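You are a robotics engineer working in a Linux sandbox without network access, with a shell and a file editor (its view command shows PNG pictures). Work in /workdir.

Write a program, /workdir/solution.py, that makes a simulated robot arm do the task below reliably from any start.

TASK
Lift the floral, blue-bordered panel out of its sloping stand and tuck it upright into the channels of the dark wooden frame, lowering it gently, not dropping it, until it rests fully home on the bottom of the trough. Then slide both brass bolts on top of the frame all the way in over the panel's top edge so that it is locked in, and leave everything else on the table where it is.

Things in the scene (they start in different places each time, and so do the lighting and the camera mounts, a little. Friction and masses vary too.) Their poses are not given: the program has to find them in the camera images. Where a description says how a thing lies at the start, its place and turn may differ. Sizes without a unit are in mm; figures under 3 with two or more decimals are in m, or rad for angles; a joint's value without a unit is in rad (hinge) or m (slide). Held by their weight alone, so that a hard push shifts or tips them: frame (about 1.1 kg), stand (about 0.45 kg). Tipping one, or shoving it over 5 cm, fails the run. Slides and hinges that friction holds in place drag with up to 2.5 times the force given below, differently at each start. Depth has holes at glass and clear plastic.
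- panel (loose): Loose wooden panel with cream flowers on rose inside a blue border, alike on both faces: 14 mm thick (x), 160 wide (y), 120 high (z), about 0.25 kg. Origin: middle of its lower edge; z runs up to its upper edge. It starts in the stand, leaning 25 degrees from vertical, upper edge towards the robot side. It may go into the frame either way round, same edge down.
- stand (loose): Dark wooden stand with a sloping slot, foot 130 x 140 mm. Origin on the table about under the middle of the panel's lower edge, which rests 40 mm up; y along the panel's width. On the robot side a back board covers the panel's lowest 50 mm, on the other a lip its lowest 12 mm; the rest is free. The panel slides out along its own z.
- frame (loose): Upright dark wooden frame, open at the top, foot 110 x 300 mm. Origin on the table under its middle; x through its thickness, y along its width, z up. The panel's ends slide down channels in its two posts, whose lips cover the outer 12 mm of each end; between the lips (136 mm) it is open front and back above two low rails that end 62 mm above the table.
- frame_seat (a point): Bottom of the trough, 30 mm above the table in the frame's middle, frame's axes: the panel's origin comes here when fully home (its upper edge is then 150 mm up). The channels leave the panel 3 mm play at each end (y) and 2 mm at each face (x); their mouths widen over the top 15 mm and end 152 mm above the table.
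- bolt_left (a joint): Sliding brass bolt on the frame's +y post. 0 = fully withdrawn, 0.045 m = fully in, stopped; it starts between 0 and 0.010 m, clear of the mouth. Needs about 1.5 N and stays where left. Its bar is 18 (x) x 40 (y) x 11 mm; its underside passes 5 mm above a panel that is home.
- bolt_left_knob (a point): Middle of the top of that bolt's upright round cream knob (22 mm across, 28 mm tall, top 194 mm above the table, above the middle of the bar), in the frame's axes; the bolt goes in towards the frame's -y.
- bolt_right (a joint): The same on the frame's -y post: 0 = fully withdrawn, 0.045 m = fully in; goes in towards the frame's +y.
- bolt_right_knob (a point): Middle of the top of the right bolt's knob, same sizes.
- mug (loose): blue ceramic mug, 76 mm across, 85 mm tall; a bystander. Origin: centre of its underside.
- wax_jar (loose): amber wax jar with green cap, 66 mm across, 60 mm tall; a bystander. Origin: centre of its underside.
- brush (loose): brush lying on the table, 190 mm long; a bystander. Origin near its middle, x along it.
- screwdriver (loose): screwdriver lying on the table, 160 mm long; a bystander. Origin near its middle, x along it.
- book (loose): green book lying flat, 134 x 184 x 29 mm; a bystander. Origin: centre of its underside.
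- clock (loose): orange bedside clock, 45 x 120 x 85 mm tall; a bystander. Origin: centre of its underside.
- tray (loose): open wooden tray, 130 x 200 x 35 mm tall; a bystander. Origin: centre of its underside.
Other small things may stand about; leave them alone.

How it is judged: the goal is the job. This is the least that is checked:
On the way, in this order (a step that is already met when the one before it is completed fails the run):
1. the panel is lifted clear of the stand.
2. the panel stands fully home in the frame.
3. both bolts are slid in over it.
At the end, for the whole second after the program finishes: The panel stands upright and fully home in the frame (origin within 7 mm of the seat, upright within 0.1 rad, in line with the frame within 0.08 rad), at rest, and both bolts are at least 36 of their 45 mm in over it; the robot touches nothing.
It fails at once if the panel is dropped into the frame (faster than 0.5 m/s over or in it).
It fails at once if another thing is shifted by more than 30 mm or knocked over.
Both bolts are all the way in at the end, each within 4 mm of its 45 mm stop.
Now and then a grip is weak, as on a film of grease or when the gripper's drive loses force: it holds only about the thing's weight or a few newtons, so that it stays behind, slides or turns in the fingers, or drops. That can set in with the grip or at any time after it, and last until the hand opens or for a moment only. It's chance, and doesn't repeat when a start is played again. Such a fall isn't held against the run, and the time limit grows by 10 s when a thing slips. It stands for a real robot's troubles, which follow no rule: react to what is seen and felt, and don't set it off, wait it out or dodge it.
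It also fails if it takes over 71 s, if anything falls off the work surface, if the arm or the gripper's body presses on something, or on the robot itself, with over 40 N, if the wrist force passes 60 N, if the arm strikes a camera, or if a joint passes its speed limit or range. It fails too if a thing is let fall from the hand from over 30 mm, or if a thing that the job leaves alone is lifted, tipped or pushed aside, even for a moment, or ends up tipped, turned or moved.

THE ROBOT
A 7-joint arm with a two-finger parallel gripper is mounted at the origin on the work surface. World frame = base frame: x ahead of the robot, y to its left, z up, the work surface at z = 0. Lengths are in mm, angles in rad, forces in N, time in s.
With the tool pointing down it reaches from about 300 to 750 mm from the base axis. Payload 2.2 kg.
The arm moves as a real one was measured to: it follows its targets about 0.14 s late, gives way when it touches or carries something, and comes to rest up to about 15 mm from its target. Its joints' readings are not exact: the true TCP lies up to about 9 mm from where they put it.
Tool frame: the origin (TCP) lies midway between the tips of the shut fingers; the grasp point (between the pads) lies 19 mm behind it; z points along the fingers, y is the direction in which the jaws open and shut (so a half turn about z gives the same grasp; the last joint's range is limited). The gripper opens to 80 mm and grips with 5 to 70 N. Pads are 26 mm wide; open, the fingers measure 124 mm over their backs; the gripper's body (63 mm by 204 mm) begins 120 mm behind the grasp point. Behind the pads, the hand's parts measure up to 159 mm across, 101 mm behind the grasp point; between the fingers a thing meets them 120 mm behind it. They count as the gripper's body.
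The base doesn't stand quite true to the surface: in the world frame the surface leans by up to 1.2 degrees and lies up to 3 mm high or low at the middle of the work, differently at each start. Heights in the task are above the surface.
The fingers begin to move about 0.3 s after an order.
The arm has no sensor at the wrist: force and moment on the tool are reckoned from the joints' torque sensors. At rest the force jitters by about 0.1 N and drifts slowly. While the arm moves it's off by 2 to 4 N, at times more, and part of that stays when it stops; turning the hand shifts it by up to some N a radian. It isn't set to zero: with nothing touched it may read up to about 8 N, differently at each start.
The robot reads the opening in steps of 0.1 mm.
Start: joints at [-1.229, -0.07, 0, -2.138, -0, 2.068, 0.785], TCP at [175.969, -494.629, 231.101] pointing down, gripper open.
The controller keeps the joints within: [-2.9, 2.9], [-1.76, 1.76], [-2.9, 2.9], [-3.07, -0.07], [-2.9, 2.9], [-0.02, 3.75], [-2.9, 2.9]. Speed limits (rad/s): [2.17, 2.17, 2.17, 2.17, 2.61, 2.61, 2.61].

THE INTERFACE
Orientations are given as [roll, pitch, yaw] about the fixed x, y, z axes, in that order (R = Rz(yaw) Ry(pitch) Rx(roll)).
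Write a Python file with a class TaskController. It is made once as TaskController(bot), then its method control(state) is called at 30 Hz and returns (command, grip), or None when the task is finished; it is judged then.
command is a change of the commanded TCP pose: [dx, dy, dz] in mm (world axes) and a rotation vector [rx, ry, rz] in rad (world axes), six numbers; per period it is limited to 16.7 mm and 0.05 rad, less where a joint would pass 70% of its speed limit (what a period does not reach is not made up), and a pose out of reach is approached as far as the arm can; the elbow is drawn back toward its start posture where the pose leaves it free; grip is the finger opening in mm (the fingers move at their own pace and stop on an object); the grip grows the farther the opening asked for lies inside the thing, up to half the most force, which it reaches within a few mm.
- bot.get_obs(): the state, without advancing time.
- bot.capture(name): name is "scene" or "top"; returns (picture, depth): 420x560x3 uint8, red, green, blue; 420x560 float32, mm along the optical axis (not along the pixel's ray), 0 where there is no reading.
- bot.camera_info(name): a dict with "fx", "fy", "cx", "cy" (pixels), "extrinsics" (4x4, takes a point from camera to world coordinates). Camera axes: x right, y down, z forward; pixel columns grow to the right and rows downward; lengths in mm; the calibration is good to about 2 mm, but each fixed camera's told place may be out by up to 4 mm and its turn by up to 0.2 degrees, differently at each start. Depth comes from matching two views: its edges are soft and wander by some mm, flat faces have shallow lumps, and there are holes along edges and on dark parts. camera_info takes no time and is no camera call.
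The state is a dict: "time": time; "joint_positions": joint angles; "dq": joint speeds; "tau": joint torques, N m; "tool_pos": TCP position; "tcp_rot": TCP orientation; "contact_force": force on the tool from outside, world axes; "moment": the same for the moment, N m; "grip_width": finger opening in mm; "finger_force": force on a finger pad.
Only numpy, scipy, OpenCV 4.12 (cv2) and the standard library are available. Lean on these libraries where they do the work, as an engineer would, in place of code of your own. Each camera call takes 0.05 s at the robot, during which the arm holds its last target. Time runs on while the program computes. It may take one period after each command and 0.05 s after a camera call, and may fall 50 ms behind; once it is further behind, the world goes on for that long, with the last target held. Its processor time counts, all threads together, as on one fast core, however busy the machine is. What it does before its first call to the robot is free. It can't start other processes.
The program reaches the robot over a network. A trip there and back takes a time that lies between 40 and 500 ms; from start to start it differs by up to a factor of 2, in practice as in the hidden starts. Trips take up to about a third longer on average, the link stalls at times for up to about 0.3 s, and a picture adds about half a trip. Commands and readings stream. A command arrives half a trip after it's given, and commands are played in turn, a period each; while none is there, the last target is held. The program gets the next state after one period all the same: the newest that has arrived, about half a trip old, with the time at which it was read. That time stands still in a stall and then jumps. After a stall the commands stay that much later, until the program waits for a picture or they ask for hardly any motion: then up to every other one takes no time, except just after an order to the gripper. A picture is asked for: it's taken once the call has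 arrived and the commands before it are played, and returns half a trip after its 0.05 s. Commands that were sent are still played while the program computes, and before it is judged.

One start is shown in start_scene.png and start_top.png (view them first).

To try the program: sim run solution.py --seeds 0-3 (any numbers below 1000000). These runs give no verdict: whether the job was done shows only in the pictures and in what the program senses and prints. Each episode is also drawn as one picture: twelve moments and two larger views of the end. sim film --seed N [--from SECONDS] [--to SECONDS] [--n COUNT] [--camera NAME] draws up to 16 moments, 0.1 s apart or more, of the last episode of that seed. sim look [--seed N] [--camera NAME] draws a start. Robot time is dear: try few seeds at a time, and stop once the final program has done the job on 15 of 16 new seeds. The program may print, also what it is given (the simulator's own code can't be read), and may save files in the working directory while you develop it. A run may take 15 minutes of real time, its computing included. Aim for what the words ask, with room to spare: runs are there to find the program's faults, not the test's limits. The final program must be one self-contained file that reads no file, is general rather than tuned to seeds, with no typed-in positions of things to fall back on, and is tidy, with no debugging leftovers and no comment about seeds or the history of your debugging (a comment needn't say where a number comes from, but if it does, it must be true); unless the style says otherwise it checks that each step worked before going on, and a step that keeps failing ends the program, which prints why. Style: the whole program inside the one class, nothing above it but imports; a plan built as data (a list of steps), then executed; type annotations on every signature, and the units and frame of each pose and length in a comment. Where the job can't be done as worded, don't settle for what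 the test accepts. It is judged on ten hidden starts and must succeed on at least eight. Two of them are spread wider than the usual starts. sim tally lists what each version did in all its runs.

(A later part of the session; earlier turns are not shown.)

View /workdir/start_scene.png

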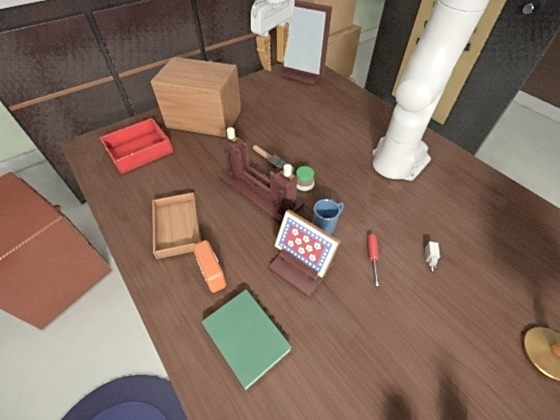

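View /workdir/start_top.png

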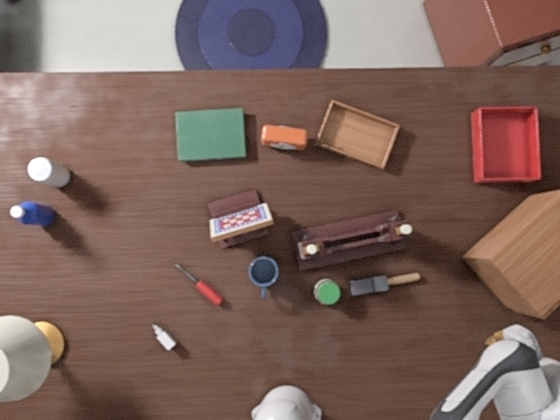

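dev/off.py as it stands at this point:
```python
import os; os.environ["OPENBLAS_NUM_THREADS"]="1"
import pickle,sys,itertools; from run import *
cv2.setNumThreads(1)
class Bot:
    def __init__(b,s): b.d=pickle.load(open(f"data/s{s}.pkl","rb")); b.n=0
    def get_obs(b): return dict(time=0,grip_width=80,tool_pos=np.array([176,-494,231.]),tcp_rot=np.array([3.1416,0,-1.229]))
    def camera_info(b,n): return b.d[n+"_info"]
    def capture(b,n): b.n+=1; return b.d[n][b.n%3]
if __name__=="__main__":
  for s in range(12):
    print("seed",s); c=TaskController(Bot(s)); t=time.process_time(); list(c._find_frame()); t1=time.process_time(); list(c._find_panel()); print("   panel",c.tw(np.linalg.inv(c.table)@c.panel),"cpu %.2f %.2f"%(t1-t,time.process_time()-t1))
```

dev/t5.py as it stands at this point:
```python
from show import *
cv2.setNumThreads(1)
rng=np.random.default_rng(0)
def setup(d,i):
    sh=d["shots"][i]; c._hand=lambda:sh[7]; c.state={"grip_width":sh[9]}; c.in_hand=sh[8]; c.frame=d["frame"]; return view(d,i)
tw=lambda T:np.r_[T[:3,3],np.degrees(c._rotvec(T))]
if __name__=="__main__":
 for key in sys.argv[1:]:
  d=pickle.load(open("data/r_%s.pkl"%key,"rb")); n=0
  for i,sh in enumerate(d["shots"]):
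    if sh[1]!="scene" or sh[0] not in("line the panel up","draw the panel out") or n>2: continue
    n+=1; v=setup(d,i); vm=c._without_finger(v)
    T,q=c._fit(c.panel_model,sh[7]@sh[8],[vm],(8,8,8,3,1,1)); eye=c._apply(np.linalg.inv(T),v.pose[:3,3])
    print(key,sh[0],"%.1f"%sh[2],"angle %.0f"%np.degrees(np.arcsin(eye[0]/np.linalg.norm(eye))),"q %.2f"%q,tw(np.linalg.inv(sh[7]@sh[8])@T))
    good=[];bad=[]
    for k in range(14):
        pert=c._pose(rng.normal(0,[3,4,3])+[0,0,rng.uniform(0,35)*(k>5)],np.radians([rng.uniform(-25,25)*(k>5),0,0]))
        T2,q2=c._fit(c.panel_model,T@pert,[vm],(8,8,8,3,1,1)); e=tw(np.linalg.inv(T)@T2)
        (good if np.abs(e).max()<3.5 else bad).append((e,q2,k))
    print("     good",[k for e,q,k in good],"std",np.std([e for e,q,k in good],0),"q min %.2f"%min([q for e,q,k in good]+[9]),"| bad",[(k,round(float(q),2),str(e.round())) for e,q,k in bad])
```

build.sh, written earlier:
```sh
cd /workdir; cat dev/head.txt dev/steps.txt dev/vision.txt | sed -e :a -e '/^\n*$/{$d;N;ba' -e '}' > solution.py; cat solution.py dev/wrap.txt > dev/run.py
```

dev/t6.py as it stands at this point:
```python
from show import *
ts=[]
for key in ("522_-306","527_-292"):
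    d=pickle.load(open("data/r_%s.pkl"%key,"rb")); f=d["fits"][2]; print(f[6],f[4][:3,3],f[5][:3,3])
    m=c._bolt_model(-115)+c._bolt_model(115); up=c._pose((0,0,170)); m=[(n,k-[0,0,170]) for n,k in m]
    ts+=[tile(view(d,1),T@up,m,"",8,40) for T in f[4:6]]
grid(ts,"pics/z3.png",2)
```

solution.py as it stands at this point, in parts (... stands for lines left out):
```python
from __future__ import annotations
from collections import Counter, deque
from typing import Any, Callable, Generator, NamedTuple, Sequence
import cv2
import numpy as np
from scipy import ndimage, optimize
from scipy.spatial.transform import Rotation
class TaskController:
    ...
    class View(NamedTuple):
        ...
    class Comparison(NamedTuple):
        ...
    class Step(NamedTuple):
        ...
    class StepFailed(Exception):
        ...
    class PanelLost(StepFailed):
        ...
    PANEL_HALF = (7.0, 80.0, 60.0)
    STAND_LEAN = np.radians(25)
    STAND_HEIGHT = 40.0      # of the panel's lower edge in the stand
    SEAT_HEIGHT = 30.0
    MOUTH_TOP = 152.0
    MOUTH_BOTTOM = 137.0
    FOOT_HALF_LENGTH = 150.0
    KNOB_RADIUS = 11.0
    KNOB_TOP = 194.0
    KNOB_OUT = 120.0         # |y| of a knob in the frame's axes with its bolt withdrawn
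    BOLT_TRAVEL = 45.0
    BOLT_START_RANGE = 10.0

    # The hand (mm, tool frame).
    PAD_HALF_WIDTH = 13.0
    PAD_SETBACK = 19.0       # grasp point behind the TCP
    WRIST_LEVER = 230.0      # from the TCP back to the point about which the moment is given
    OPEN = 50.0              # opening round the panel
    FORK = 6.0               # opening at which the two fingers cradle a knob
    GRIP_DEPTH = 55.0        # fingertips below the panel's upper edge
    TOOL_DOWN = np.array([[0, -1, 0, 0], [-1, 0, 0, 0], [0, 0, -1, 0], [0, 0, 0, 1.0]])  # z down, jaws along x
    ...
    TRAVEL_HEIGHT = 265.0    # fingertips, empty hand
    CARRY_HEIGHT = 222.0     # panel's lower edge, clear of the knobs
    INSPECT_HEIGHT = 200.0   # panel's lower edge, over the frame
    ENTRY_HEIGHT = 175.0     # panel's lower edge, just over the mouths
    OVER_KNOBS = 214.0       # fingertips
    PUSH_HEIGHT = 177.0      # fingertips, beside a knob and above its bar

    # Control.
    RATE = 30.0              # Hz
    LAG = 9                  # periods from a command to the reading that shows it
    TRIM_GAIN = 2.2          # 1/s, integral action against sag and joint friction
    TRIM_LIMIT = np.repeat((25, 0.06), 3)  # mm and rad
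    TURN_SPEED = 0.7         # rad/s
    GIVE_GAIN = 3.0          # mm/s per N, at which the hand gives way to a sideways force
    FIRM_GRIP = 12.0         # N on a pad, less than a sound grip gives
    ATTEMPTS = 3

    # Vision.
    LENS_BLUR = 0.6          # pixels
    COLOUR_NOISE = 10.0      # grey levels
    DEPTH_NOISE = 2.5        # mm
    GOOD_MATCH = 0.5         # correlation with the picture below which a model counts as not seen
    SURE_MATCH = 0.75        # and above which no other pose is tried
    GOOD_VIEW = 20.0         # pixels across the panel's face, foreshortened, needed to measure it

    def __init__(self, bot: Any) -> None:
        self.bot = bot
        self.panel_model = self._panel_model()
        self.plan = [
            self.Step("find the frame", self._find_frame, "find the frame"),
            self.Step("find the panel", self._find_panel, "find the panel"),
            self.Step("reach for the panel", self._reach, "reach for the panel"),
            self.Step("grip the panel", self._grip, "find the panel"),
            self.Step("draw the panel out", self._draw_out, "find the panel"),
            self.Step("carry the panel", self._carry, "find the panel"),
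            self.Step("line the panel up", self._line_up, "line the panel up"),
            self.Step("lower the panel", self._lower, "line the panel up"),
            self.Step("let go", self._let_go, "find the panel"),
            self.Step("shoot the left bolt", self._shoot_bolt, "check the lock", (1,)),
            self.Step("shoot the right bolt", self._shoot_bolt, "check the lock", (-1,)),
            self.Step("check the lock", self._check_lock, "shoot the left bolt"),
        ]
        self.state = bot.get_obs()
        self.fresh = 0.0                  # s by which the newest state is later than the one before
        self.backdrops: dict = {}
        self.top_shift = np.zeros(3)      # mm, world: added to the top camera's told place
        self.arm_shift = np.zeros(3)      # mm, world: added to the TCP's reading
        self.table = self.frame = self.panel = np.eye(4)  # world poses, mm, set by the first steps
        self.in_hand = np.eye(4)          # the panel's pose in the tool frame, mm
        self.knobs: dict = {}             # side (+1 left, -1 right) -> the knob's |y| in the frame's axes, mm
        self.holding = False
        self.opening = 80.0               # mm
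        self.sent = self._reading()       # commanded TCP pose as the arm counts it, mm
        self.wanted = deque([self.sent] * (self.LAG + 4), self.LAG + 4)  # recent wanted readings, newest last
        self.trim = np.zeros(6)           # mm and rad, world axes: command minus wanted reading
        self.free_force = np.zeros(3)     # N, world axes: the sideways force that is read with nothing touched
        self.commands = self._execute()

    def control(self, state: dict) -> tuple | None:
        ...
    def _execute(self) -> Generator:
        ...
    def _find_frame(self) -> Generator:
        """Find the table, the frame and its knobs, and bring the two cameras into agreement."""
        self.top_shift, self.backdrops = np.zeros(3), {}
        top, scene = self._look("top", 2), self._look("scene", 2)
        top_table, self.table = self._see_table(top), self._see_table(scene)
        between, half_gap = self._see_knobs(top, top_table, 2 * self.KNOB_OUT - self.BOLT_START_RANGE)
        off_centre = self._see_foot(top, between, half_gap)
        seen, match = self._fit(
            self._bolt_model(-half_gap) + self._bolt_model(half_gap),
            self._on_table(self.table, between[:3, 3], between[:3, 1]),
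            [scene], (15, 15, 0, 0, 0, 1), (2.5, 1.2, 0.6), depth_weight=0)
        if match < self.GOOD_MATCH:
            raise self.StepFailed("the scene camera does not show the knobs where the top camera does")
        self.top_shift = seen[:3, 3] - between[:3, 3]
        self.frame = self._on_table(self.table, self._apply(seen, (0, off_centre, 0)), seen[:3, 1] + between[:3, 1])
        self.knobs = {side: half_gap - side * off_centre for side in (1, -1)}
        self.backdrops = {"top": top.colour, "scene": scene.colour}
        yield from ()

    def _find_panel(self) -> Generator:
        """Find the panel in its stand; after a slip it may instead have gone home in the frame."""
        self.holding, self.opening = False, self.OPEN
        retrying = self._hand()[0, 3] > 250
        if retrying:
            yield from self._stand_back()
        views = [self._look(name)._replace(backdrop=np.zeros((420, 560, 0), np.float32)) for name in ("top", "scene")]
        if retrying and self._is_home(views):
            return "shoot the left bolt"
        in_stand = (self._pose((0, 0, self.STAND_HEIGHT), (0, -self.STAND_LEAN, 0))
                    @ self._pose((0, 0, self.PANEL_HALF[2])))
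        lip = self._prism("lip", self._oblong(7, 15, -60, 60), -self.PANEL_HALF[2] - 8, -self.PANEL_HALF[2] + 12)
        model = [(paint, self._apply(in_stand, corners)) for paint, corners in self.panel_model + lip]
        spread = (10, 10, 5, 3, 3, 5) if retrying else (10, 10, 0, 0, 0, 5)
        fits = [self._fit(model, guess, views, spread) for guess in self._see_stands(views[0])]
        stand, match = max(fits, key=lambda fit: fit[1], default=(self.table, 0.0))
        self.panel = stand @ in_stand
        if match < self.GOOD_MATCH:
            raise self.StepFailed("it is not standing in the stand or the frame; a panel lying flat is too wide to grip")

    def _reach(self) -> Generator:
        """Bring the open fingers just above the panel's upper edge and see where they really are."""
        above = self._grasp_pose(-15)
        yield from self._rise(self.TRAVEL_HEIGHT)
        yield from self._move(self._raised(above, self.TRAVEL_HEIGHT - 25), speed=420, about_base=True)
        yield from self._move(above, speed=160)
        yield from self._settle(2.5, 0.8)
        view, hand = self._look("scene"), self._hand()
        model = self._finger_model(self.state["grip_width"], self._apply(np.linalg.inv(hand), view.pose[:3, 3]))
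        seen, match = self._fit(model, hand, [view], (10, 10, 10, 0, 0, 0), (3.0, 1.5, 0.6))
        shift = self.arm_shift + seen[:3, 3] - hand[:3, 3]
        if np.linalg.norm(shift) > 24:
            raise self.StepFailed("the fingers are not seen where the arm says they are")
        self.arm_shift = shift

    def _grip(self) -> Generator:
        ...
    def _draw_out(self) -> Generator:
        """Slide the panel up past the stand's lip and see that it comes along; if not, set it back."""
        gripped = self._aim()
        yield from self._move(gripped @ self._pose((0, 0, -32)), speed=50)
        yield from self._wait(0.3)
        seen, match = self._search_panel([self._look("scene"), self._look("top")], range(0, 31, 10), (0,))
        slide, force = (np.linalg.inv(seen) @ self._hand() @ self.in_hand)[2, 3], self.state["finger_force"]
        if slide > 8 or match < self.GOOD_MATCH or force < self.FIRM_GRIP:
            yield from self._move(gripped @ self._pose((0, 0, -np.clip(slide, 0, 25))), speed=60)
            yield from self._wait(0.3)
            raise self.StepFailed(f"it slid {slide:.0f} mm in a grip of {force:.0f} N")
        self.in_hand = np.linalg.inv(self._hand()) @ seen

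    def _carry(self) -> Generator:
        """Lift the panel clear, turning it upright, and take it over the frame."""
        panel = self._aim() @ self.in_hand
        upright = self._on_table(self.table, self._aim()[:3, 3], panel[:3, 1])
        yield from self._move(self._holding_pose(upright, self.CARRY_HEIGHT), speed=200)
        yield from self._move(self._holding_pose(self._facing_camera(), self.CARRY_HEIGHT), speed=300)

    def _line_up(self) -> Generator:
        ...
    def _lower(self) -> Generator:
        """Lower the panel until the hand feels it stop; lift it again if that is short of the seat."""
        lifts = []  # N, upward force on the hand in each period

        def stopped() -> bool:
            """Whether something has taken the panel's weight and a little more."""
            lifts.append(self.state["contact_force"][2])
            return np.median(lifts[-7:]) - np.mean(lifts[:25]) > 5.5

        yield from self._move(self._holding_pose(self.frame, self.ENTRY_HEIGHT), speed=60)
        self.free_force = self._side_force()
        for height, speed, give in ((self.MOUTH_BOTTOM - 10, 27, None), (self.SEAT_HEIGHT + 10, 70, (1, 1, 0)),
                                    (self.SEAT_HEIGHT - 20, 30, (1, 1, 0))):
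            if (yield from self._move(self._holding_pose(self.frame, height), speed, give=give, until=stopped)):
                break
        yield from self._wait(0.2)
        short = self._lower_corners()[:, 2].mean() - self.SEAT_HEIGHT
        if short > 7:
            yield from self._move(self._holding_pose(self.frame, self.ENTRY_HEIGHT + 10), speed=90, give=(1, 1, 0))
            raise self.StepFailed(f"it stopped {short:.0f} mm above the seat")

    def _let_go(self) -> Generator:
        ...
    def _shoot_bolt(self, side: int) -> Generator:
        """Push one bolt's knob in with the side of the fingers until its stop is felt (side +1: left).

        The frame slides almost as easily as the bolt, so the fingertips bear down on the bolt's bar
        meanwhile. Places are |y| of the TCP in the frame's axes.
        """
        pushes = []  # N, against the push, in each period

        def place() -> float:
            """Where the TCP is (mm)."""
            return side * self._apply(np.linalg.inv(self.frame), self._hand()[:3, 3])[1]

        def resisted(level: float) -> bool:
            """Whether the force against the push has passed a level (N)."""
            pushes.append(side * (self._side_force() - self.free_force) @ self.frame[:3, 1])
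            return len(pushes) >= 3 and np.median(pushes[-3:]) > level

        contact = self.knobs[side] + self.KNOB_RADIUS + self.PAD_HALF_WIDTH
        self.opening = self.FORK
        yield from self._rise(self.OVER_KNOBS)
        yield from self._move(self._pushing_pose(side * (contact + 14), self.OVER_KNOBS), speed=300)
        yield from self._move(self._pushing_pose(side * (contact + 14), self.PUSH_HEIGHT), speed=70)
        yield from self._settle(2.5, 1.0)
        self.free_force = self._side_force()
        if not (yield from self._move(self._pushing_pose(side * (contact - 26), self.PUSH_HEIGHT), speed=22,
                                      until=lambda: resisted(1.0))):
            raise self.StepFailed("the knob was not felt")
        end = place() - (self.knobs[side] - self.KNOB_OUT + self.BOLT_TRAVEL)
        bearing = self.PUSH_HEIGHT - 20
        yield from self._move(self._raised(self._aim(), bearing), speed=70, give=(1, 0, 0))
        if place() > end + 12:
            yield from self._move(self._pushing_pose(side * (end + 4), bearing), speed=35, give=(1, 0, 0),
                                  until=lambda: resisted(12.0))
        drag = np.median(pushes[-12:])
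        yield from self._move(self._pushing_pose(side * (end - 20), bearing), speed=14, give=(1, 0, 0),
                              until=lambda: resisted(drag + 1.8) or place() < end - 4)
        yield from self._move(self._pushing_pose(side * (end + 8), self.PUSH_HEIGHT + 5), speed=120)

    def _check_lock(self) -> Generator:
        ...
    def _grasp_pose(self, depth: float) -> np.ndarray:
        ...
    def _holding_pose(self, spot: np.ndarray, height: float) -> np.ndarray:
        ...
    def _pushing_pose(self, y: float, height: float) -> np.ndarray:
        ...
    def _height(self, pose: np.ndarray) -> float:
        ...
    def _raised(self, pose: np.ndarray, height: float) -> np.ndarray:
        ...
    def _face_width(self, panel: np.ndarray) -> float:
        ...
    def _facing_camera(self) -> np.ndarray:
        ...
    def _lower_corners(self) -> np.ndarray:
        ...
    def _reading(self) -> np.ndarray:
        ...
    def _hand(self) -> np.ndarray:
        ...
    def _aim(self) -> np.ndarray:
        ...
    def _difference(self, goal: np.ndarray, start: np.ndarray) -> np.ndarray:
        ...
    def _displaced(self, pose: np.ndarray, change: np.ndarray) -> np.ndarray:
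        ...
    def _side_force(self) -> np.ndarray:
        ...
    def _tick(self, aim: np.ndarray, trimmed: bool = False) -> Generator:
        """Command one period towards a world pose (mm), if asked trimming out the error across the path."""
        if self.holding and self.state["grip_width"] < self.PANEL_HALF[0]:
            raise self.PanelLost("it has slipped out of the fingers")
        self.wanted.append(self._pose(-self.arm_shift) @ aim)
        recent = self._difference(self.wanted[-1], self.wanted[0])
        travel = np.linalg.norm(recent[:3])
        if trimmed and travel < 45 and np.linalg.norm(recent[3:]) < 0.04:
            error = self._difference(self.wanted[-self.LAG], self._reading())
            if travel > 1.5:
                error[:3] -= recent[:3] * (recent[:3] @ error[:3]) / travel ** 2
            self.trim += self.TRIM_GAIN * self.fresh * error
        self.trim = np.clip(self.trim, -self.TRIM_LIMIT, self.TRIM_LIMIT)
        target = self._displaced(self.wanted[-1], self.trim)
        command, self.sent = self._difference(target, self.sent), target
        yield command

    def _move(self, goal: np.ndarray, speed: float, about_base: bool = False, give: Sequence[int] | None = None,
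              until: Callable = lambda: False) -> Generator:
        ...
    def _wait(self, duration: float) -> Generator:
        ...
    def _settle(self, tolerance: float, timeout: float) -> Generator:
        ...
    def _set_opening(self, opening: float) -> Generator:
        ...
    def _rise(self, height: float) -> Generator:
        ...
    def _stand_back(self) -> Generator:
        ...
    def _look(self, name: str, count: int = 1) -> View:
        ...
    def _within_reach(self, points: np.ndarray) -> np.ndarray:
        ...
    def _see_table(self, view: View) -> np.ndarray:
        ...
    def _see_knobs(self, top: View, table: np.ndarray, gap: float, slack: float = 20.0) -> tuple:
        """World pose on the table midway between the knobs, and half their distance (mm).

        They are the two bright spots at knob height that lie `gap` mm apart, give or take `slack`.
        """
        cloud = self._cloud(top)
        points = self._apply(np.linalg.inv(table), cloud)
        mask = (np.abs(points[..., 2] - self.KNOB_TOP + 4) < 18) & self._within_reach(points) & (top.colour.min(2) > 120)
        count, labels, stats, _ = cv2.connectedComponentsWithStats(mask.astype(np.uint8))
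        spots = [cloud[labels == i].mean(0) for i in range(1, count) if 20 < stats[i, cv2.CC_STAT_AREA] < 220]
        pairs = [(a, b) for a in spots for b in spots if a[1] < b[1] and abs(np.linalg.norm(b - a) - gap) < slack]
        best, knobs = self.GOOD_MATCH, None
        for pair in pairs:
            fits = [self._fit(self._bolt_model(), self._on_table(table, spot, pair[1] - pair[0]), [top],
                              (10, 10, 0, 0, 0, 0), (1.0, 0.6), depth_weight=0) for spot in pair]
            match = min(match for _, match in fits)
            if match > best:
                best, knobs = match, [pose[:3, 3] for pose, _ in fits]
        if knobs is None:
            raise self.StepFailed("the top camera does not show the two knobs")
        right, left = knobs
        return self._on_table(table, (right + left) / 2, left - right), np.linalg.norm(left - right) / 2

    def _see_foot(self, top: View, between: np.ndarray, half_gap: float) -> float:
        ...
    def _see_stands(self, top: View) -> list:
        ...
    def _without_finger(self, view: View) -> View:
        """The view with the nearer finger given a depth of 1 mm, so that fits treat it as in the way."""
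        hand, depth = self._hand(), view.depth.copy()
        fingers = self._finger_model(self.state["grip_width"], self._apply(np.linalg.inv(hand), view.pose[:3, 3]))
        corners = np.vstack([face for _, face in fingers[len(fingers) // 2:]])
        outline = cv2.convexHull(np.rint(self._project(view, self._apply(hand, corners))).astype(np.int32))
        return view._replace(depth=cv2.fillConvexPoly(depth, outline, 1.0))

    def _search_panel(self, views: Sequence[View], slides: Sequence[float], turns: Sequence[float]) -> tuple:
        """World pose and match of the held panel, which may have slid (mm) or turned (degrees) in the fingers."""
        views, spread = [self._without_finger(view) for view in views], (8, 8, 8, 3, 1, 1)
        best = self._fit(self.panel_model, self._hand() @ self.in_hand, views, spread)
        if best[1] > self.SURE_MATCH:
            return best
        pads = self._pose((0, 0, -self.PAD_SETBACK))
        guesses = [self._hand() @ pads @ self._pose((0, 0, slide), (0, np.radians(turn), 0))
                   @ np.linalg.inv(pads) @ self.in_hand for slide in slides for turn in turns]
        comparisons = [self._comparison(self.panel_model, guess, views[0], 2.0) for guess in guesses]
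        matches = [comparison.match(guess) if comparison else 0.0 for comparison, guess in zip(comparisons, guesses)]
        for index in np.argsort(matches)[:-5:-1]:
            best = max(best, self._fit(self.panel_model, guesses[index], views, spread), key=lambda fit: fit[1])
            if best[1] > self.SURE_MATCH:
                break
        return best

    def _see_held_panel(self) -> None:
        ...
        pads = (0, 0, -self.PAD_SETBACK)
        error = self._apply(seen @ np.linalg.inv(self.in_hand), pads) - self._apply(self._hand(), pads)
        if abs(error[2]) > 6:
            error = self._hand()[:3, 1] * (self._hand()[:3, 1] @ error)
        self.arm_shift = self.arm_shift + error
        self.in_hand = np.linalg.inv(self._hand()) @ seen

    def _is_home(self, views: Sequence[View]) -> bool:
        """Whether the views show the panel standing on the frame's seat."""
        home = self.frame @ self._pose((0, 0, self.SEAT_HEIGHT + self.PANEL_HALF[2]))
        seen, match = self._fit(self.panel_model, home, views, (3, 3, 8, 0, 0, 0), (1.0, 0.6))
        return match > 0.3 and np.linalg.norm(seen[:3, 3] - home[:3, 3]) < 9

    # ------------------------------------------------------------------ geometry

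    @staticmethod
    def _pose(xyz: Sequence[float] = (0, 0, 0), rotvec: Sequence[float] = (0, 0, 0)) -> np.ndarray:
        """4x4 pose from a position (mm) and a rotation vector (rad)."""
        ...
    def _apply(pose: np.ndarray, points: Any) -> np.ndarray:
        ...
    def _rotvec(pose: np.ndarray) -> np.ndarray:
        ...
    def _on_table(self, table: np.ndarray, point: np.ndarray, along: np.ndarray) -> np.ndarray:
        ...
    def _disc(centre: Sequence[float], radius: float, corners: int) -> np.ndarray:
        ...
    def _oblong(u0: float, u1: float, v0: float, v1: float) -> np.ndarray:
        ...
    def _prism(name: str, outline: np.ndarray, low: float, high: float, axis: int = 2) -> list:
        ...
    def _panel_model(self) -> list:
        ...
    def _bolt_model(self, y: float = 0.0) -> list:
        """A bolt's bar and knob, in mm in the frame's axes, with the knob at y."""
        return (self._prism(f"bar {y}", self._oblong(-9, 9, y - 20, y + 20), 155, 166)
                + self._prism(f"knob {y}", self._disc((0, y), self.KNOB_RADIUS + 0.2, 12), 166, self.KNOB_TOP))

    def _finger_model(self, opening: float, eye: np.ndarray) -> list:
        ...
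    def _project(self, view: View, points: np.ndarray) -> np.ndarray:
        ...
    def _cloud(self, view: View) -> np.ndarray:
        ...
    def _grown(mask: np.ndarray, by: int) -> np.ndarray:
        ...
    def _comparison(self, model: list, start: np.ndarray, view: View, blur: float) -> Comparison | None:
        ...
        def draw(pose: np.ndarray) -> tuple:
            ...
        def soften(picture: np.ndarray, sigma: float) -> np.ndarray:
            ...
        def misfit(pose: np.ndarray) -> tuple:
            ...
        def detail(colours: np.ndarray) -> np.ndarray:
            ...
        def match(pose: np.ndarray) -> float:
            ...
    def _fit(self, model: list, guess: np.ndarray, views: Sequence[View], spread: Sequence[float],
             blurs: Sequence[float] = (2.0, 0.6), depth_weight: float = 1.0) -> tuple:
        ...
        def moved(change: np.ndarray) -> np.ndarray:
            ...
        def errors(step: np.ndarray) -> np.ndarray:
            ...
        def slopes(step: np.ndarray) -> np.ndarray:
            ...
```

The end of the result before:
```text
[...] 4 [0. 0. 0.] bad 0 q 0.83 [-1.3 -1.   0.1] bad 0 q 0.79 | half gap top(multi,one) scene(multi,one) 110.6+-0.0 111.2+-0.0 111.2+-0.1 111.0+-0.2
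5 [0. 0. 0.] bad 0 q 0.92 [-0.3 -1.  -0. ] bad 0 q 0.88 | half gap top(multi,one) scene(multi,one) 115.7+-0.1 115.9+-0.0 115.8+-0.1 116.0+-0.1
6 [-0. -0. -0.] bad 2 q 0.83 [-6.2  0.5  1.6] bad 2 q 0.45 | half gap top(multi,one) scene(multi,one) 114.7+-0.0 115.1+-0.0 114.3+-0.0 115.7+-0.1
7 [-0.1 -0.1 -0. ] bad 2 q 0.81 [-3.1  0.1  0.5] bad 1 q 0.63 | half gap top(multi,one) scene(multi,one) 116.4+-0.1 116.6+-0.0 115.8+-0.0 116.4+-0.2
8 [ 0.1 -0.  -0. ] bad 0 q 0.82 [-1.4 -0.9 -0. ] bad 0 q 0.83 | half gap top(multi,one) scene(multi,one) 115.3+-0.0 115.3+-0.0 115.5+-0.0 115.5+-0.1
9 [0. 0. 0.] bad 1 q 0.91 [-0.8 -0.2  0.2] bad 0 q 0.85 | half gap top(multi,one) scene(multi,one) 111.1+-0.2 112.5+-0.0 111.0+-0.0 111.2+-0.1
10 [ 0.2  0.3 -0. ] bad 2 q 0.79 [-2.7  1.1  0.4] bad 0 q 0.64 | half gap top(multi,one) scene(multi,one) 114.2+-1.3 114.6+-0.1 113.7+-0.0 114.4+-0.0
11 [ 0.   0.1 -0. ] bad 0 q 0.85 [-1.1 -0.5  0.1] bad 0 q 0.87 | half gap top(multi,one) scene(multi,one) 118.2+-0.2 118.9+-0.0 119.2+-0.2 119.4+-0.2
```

```bash
cd /workdir; cat > dev/ed.py <<'E'
class F:
    def __init__(s,n): s.n="/workdir/dev/%s.txt"%n; s.t=open(s.n).read()
    def sub(s,a,b,new): i=s.t.index(a); j=s.t.index(b,i); s.t=s.t[:i]+new+s.t[j:]; s.w()
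    def rep(s,a,b): assert a in s.t,a; s.t=s.t.replace(a,b); s.w()
    def w(s): open(s.n,"w").write(s.t)
E
cd dev; python3 - <<'E'
from ed import F
v=F("vision"); v.t=v.t.rstrip()+'''

    def _search(self, model: list, guesses: Sequence[np.ndarray], views: Sequence[View], spread: Sequence[float],
                blur: float, depth_weight: float = 1.0) -> tuple:
        """The best of the fits started from the three guesses (world poses) that best match the first view."""
        comparisons = [self._comparison(model, guess, views[0], blur) for guess in guesses]
        matches = [comparison.match(guess) if comparison else 0.0 for comparison, guess in zip(comparisons, guesses)]
        fits = [self._fit(model, guesses[index], views, spread, (blur, 0.6), depth_weight)
                for index in np.argsort(matches)[-3:]]
        return max(fits, key=lambda fit: fit[1])

    def _around(self, pose: np.ndarray, reach: float, count: int) -> list:
        """A square grid of poses shifted by up to `reach` mm along a pose's x and y, `count` each way."""
        shifts = np.linspace(-reach, reach, count)
        return [pose @ self._pose((x, y, 0)) for x in shifts for y in shifts]
'''; v.w()
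s=F("steps")
s.sub("        seen, match = self._fit(\n            self._bolt_model(-half_gap)","        if match <",'''        guesses = self._around(self._on_table(self.table, between[:3, 3], between[:3, 1]), 16, 9)
        seen, match = self._search(self._bolt_model(-half_gap) + self._bolt_model(half_gap), guesses, [scene],
                                   (5, 5, 0, 0, 0, 1), blur=1.0, depth_weight=0)
''')
s.sub("            fits = [self._fit(self._bolt_model(), self._on_table","            match = min(",'''            fits = [self._search(self._bolt_model(), self._around(self._on_table(table, spot, pair[1] - pair[0]), 3, 3),
                                 [top], (5, 5, 0, 0, 0, 0), blur=0.6, depth_weight=0) for spot in pair]
''')
s.sub("    def _search_panel","    def _is_home",'''    def _see_slip(self, views: Sequence[View], spread: Sequence[float], slides: Sequence[float],
                  turns: Sequence[float]) -> tuple:
        """World pose and match of the held panel, which may have slid (mm) or turned (degrees) in the fingers."""
        views = [self._without_finger(view) for view in views]
        unmoved = self._fit(self.panel_model, self._hand() @ self.in_hand, views, spread)
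        if unmoved[1] > self.SURE_MATCH:
            return unmoved
        pads = self._pose((0, 0, -self.PAD_SETBACK))
        guesses = [self._hand() @ pads @ self._pose((0, 0, slide), (0, np.radians(turn), 0))
                   @ np.linalg.inv(pads) @ self.in_hand for slide in slides for turn in turns]
        slipped = self._search(self.panel_model, guesses, views, spread, blur=2.0)
        return slipped if slipped[1] > unmoved[1] + 0.05 else unmoved

    def _see_held_panel(self) -> None:
        """Bring the arm's shift and the panel's pose in the hand up to date.

        A slip drops the panel or swings it about the pads, so whatever else differs from the
        expected pose is put down to the arm's readings.
        """
        seen, match = self._see_slip([self._look("scene")], (8, 8, 8, 3, 1, 1), range(-12, 49, 12), range(-30, 31, 10))
        if match < self.GOOD_MATCH:
            raise self.StepFailed("the held panel is not seen")
        pads, hand = (0, 0, -self.PAD_SETBACK), self._hand()
        gripped_spot = self._apply(np.linalg.inv(self.in_hand), pads) * (0, 1, 1)
        error = self._apply(seen, gripped_spot) - self._apply(hand, pads)
        if abs(error[2]) > 6:
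            error = hand[:3, 1] * (hand[:3, 1] @ error)
        self.arm_shift = self.arm_shift + error
        self.in_hand = np.linalg.inv(self._hand()) @ seen

''')
s.sub("    def _is_home","        return match >",'''    def _is_home(self, views: Sequence[View]) -> bool:
        """Whether the views show the panel, as far as lips and rails leave it bare, standing on the seat."""
        bare = [(paint, corners.clip((-9, -67, -26), (9, 67, 60))) for paint, corners in self.panel_model]
        home = self.frame @ self._pose((0, 0, self.SEAT_HEIGHT + self.PANEL_HALF[2]))
        seen, match = self._fit(bare, home, views, (3, 3, 8, 0, 0, 0), (1.0, 0.6))
''')
s.sub("        yield from self._move(gripped @ self._pose((0, 0, -32))","    def _carry",'''        yield from self._move(gripped @ self._pose((0, 0, -28)), speed=70)
        yield from self._settle(10, 1.0)
        seen, match = self._see_slip([self._look("scene"), self._look("top")], (3, 3, 10, 0, 0, 0), range(0, 36, 7), [0])
        slide, force = (np.linalg.inv(seen) @ self._hand() @ self.in_hand)[2, 3], self.state["finger_force"]
        if slide > 8 or match < self.FAINT_MATCH or force < self.FIRM_GRIP:
            yield from self._move(gripped @ self._pose((0, 0, -np.clip(slide, 0, 25))), speed=60)
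            yield from self._settle(5, 1.0)
            raise self.StepFailed(f"it slid {slide:.0f} mm in a grip of {force:.0f} N")

''')
s.rep("return match > 0.3 and","return match > self.FAINT_MATCH and")
s.sub("        bearing = self.PUSH_HEIGHT - 20","        if place() > end + 12",'''        yield from self._move(self._raised(self._aim(), self.PUSH_HEIGHT - 26), speed=32, give=(1, 0, 0),
                              until=lambda: self._height(self._hand()) < self.BAR_TOP + 5
                              and self._height(self._aim()) < self.BAR_TOP - 7)
        bearing = self._height(self._aim())
''')
s.sub("        if trimmed and travel < 45","        self.trim = np.clip",'''        if trimmed and travel < 45 and np.linalg.norm(recent[3:]) < 0.04:
            error = self._difference(self.wanted[-self.LAG], self._reading())
            if travel > 1.5:
                error[:3] -= recent[:3] * (recent[:3] @ error[:3]) / travel ** 2
            prompt = self.PROMPT_GAIN * error * min(self.fresh * self.RATE, 1) + self.prompt * max(1 - self.fresh * self.RATE, 0)
            self.trim += self.TRIM_GAIN * self.fresh * error + prompt - self.prompt
            self.prompt = prompt
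        else:
            self.prompt = np.zeros(6)
''')
s.rep("            prompt = self.PROMPT_GAIN * error * min(self.fresh * self.RATE, 1) + self.prompt * max(1 - self.fresh * self.RATE, 0)\n            self.trim += self.TRIM_GAIN * self.fresh * error + prompt - self.prompt\n            self.prompt = prompt\n        else:\n            self.prompt = np.zeros(6)\n",
"            self.trim += self.TRIM_RATE * self.fresh * error + self.TRIM_GAIN * (error - self.last_error)\n            self.last_error = error\n        else:\n            self.last_error = np.zeros(6)\n")
h=F("head")
h.rep("    TRIM_GAIN = 2.2          # 1/s, integral action against sag and joint friction\n","    TRIM_GAIN = 0.3          # proportional action against sag and joint friction\n    TRIM_RATE = 2.2          # 1/s, integral action against the same\n")
h.rep("np.repeat((25, 0.06), 3)","np.repeat((35, 0.07), 3)"); h.rep("GIVE_GAIN = 3.0","GIVE_GAIN = 4.5")
h.rep("    KNOB_RADIUS =","    BAR_TOP = 166.0\n    KNOB_RADIUS =")
h.rep("    GOOD_MATCH = 0.5         # correlation with the picture below which a model counts as not seen\n    SURE_MATCH = 0.75        # and above which no other pose is tried\n","    FAINT_MATCH = 0.3        # correlation of a model with the picture: enough to tell that it is there,\n    GOOD_MATCH = 0.5         # enough to measure it,\n    SURE_MATCH = 0.75        # and enough to try no other pose\n")
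h.rep("        self.free_force =","        self.last_error = np.zeros(6)     # mm and rad, world axes\n        self.free_force =")
v=F("vision"); v.rep("y + 20), 155, 166)","y + 20), self.BAR_TOP - 11, self.BAR_TOP)"); v.rep("12), 166, self.KNOB_TOP))","12), self.BAR_TOP, self.KNOB_TOP))")
w=F("wrap"); w.rep('''        return T,q
''','''        return T,q
    def _search(s,model,*a,**k):
        t=time.process_time(); T,q=Base._search(s,model,*a,**k)
        if len(model)>30: print("     search q %.2f"%q,s.tw(T),"cpu %.2f"%(time.process_time()-t))
        return T,q
''')
E
cd ..; sh dev/build.sh; python3 dev/off.py | grep -E "search|knobs|fit"; cat > dev/t8.py <<'E'
from t5 import *
for key in sys.argv[1:]:
    d=pickle.load(open("data/r_%s.pkl"%key,"rb"))
    for i,sh in enumerate(d["shots"]):
        if sh[1]!="scene": continue
        v=setup(d,i); vs=[c._without_finger(v)]
        for j in (i-1,i+1):
            if 0<=j<len(d["shots"]) and d["shots"][j][1]=="top" and d["shots"][j][0]==sh[0] and j>2: vs.append(c._without_finger(view(d,j)))
        def fit(*a,**k):
            T,q=Base._fit(c,*a,**k); print(key,sh[0],len(vs),"q %.2f"%q,tw(np.linalg.inv(a[1])@T)[:3],end=" "); return T,q
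        c._fit=fit; print(c._is_home(vs))
E
python3 dev/t8.py 636_235 617_146 527_-292 | head -32
```

```text
     knobs half gap 116.4 [539.3 -81.7   2.4   0.6   0.1 -12.3]
     search q 0.85 [530.8 -84.9   3.3   0.8   0.3 -12.3] cpu 0.51
     fit panel q 0.88 [-0.4  4.8  0.   0.  -0.  -2.2] cpu 0.25 view 17
     knobs half gap 114.2 [633.6 236.7  -2.9   0.2   0.9  11.5]
     search q 0.91 [637.  230.2  -2.6   0.1   0.9  11. ] cpu 1.19
     fit panel q 0.92 [ 0.4 -1.6 -0.  -0.   0.   0.1] cpu 0.15 view 12
     knobs half gap 115.1 [ 536.6 -293.4   -4.4    0.8   -0.4  -10.2]
     search q 0.88 [ 526.9 -293.3  -12.2    1.    -0.1  -10.4] cpu 0.44
     fit panel q 0.89 [ 1.3 -2.   0.  -0.  -0.  -0.1] cpu 0.18 view 12
     knobs half gap 113.4 [618.2 144.1   1.6   0.2  -1.2   2.1]
     search q 0.84 [617.  145.2  -3.9   0.2  -1.2   2.2] cpu 0.88
     fit panel q 0.81 [ 1.4 -3.5 -0.   0.   0.   0.9] cpu 0.13 view -0
     knobs half gap 110.9 [565.3 -48.3   3.9  -0.4   0.8 -10.7]
     search q 0.83 [567.5 -46.7   3.7  -0.2   0.7 -10.4] cpu 0.52
     fit panel q 0.82 [-1.3  2.2  0.  -0.   0.   1.5] cpu 0.19 view 13
     knobs half gap 115.8 [489.3 -69.9  -9.4   1.    0.1 -12.4]
     search q 0.93 [488.6 -72.8  -4.3   0.9   0.2 -12.1] cpu 0.56
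     fit panel q 0.91 [-1.2  7.6 -0.  -0.  -0.   1.5] cpu 0.23 view 13
     knobs half gap 114.8 [511.9 215.7   9.1  -0.    0.7  10.2]
     search q 0.83 [517.6 219.3   6.    0.2   0.7  10.1] cpu 1.02
     fit panel q 0.83 [-1.9 -2.9  0.   0.  -0.  -2.6] cpu 0.21 view 5
     knobs half gap 116.7 [496.1 217.5   0.5   1.   -0.7  -6.7]
     search q 0.80 [492.6 215.1   0.5   1.   -0.4  -7. ] cpu 1.21
     fit panel q 0.90 [-0.7  1.5 -0.   0.  -0.   0.7] cpu 0.17 view 14
     knobs half gap 115.5 [ 612.8 -216.6    2.8   -0.1    0.4    7.2]
     search q 0.82 [ 614.  -219.5   -3.6   -0.3    0.3    7.4] cpu 0.52
     fit panel q 0.82 [-2.6  3.3  0.  -0.   0.   2.5] cpu 0.24 view 16
     knobs half gap 111.1 [641.3 168.5 -10.5  -0.4   0.6   7.3]
     search q 0.90 [631.2 168.9  -3.9  -0.2   0.7   7. ] cpu 1.04
     fit panel q 0.92 [ 2.7  0.1 -0.  -0.  -0.  -1.9] cpu 0.12 view 7
     knobs half gap 114.3 [546.4 277.1  -1.1   0.5   0.7   3.3]
     search q 0.82 [546.2 274.9   1.4   0.5   0.6   3.3] cpu 1.02
     fit panel q 0.90 [-0.8  3.1  0.   0.   0.  -0.8] cpu 0.15 view 19
     knobs half gap 118.5 [613.  154.5  -2.1  -0.4  -0.4  -8.4]
     search q 0.86 [615.9 152.6  -3.   -0.4  -0.4  -8.4] cpu 0.79
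     fit panel q 0.87 [-1.1 -2.1 -0.   0.  -0.  -1.7] cpu 0.17 view 9
636_235 find the frame 1 q 0.68 [ -43.5   -3.4 -135.4] False
636_235 find the panel 1 q 0.68 [ -42.6   -4.3 -134.8] False
636_235 reach for the panel 1 q 0.69 [ -45.2   -4.9 -138.3] False
636_235 draw the panel out 2 q 0.85 [-23.1  -5.8 -52.1] False
636_235 line the panel up 1 q 0.52 [ -48.8    7.  -135. ] False
636_235 line the panel up 1 q 0.67 [-26.6  -4.7 -61.7] False
636_235 line the panel up 1 q 0.69 [-23.1   2.2 -50. ] False
636_235 let go 2 q 0.90 [-0.6  0.2 -0.2] True
636_235 check the lock 2 q 0.66 [-0.1  1.3 -0.2] True
617_146 find the frame 1 q 0.60 [ -83.1  -26.8 -136. ] False
617_146 find the panel 1 q 0.86 [ -65.1  -23.1 -147.7] False
617_146 reach for the panel 1 q 0.49 [ -87.   -24.7 -150.6] False
617_146 draw the panel out 2 q 0.65 [-10.8   0.9 -50.7] False
617_146 line the panel up 1 q 0.00 [0. 0. 0.] False
617_146 line the panel up 1 q 0.45 [-38.1  -0.2 -21. ] False
617_146 let go 2 q 0.77 [-0.  -0.8  0.3] True
617_146 check the lock 2 q 0.73 [-0.4 -2.3 -1.4] True
527_-292 find the frame 1 q 0.60 [ -8.4 -13.4 -59.3] False
527_-292 find the panel 1 q 0.56 [ -7.8  -7.3 -53.3] False
527_-292 reach for the panel 1 q 0.61 [ -9.7 -23.9 -62.5] False
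527_-292 draw the panel out 2 q 0.85 [ 10.  -11.9 -66.9] False
527_-292 line the panel up 1 q 0.49 [ -8.1 -18.8 -55.2] False
527_-292 line the panel up 1 q 0.31 [ 0.4 -0.9 -5.1] True
527_-292 line the panel up 1 q 0.31 [-0.  -4.  -9.2] False
527_-292 line the panel up 1 q 0.53 [-10.4 -27.7 -61. ] False
527_-292 line the panel up 1 q 0.71 [ -7.9  -7.7 -60. ] False
527_-292 line the panel up 1 q 0.40 [ 1.7  0.6 -2.1] True
527_-292 line the panel up 1 q 0.49 [ -2.6 -29.1 -34.6] False
527_-292 line the panel up 1 q 0.35 [ 0.4  0.2 -0.1] True
527_-292 line the panel up 1 q 0.51 [ -6.1  -8.4 -47.6] False
527_-292 line the panel up 1 q 0.30 [ 1.1 -1.4 -6.1] False
527_-292 line the panel up 1 q 0.45 [ -4.9  -5.3 -32.3] False
```

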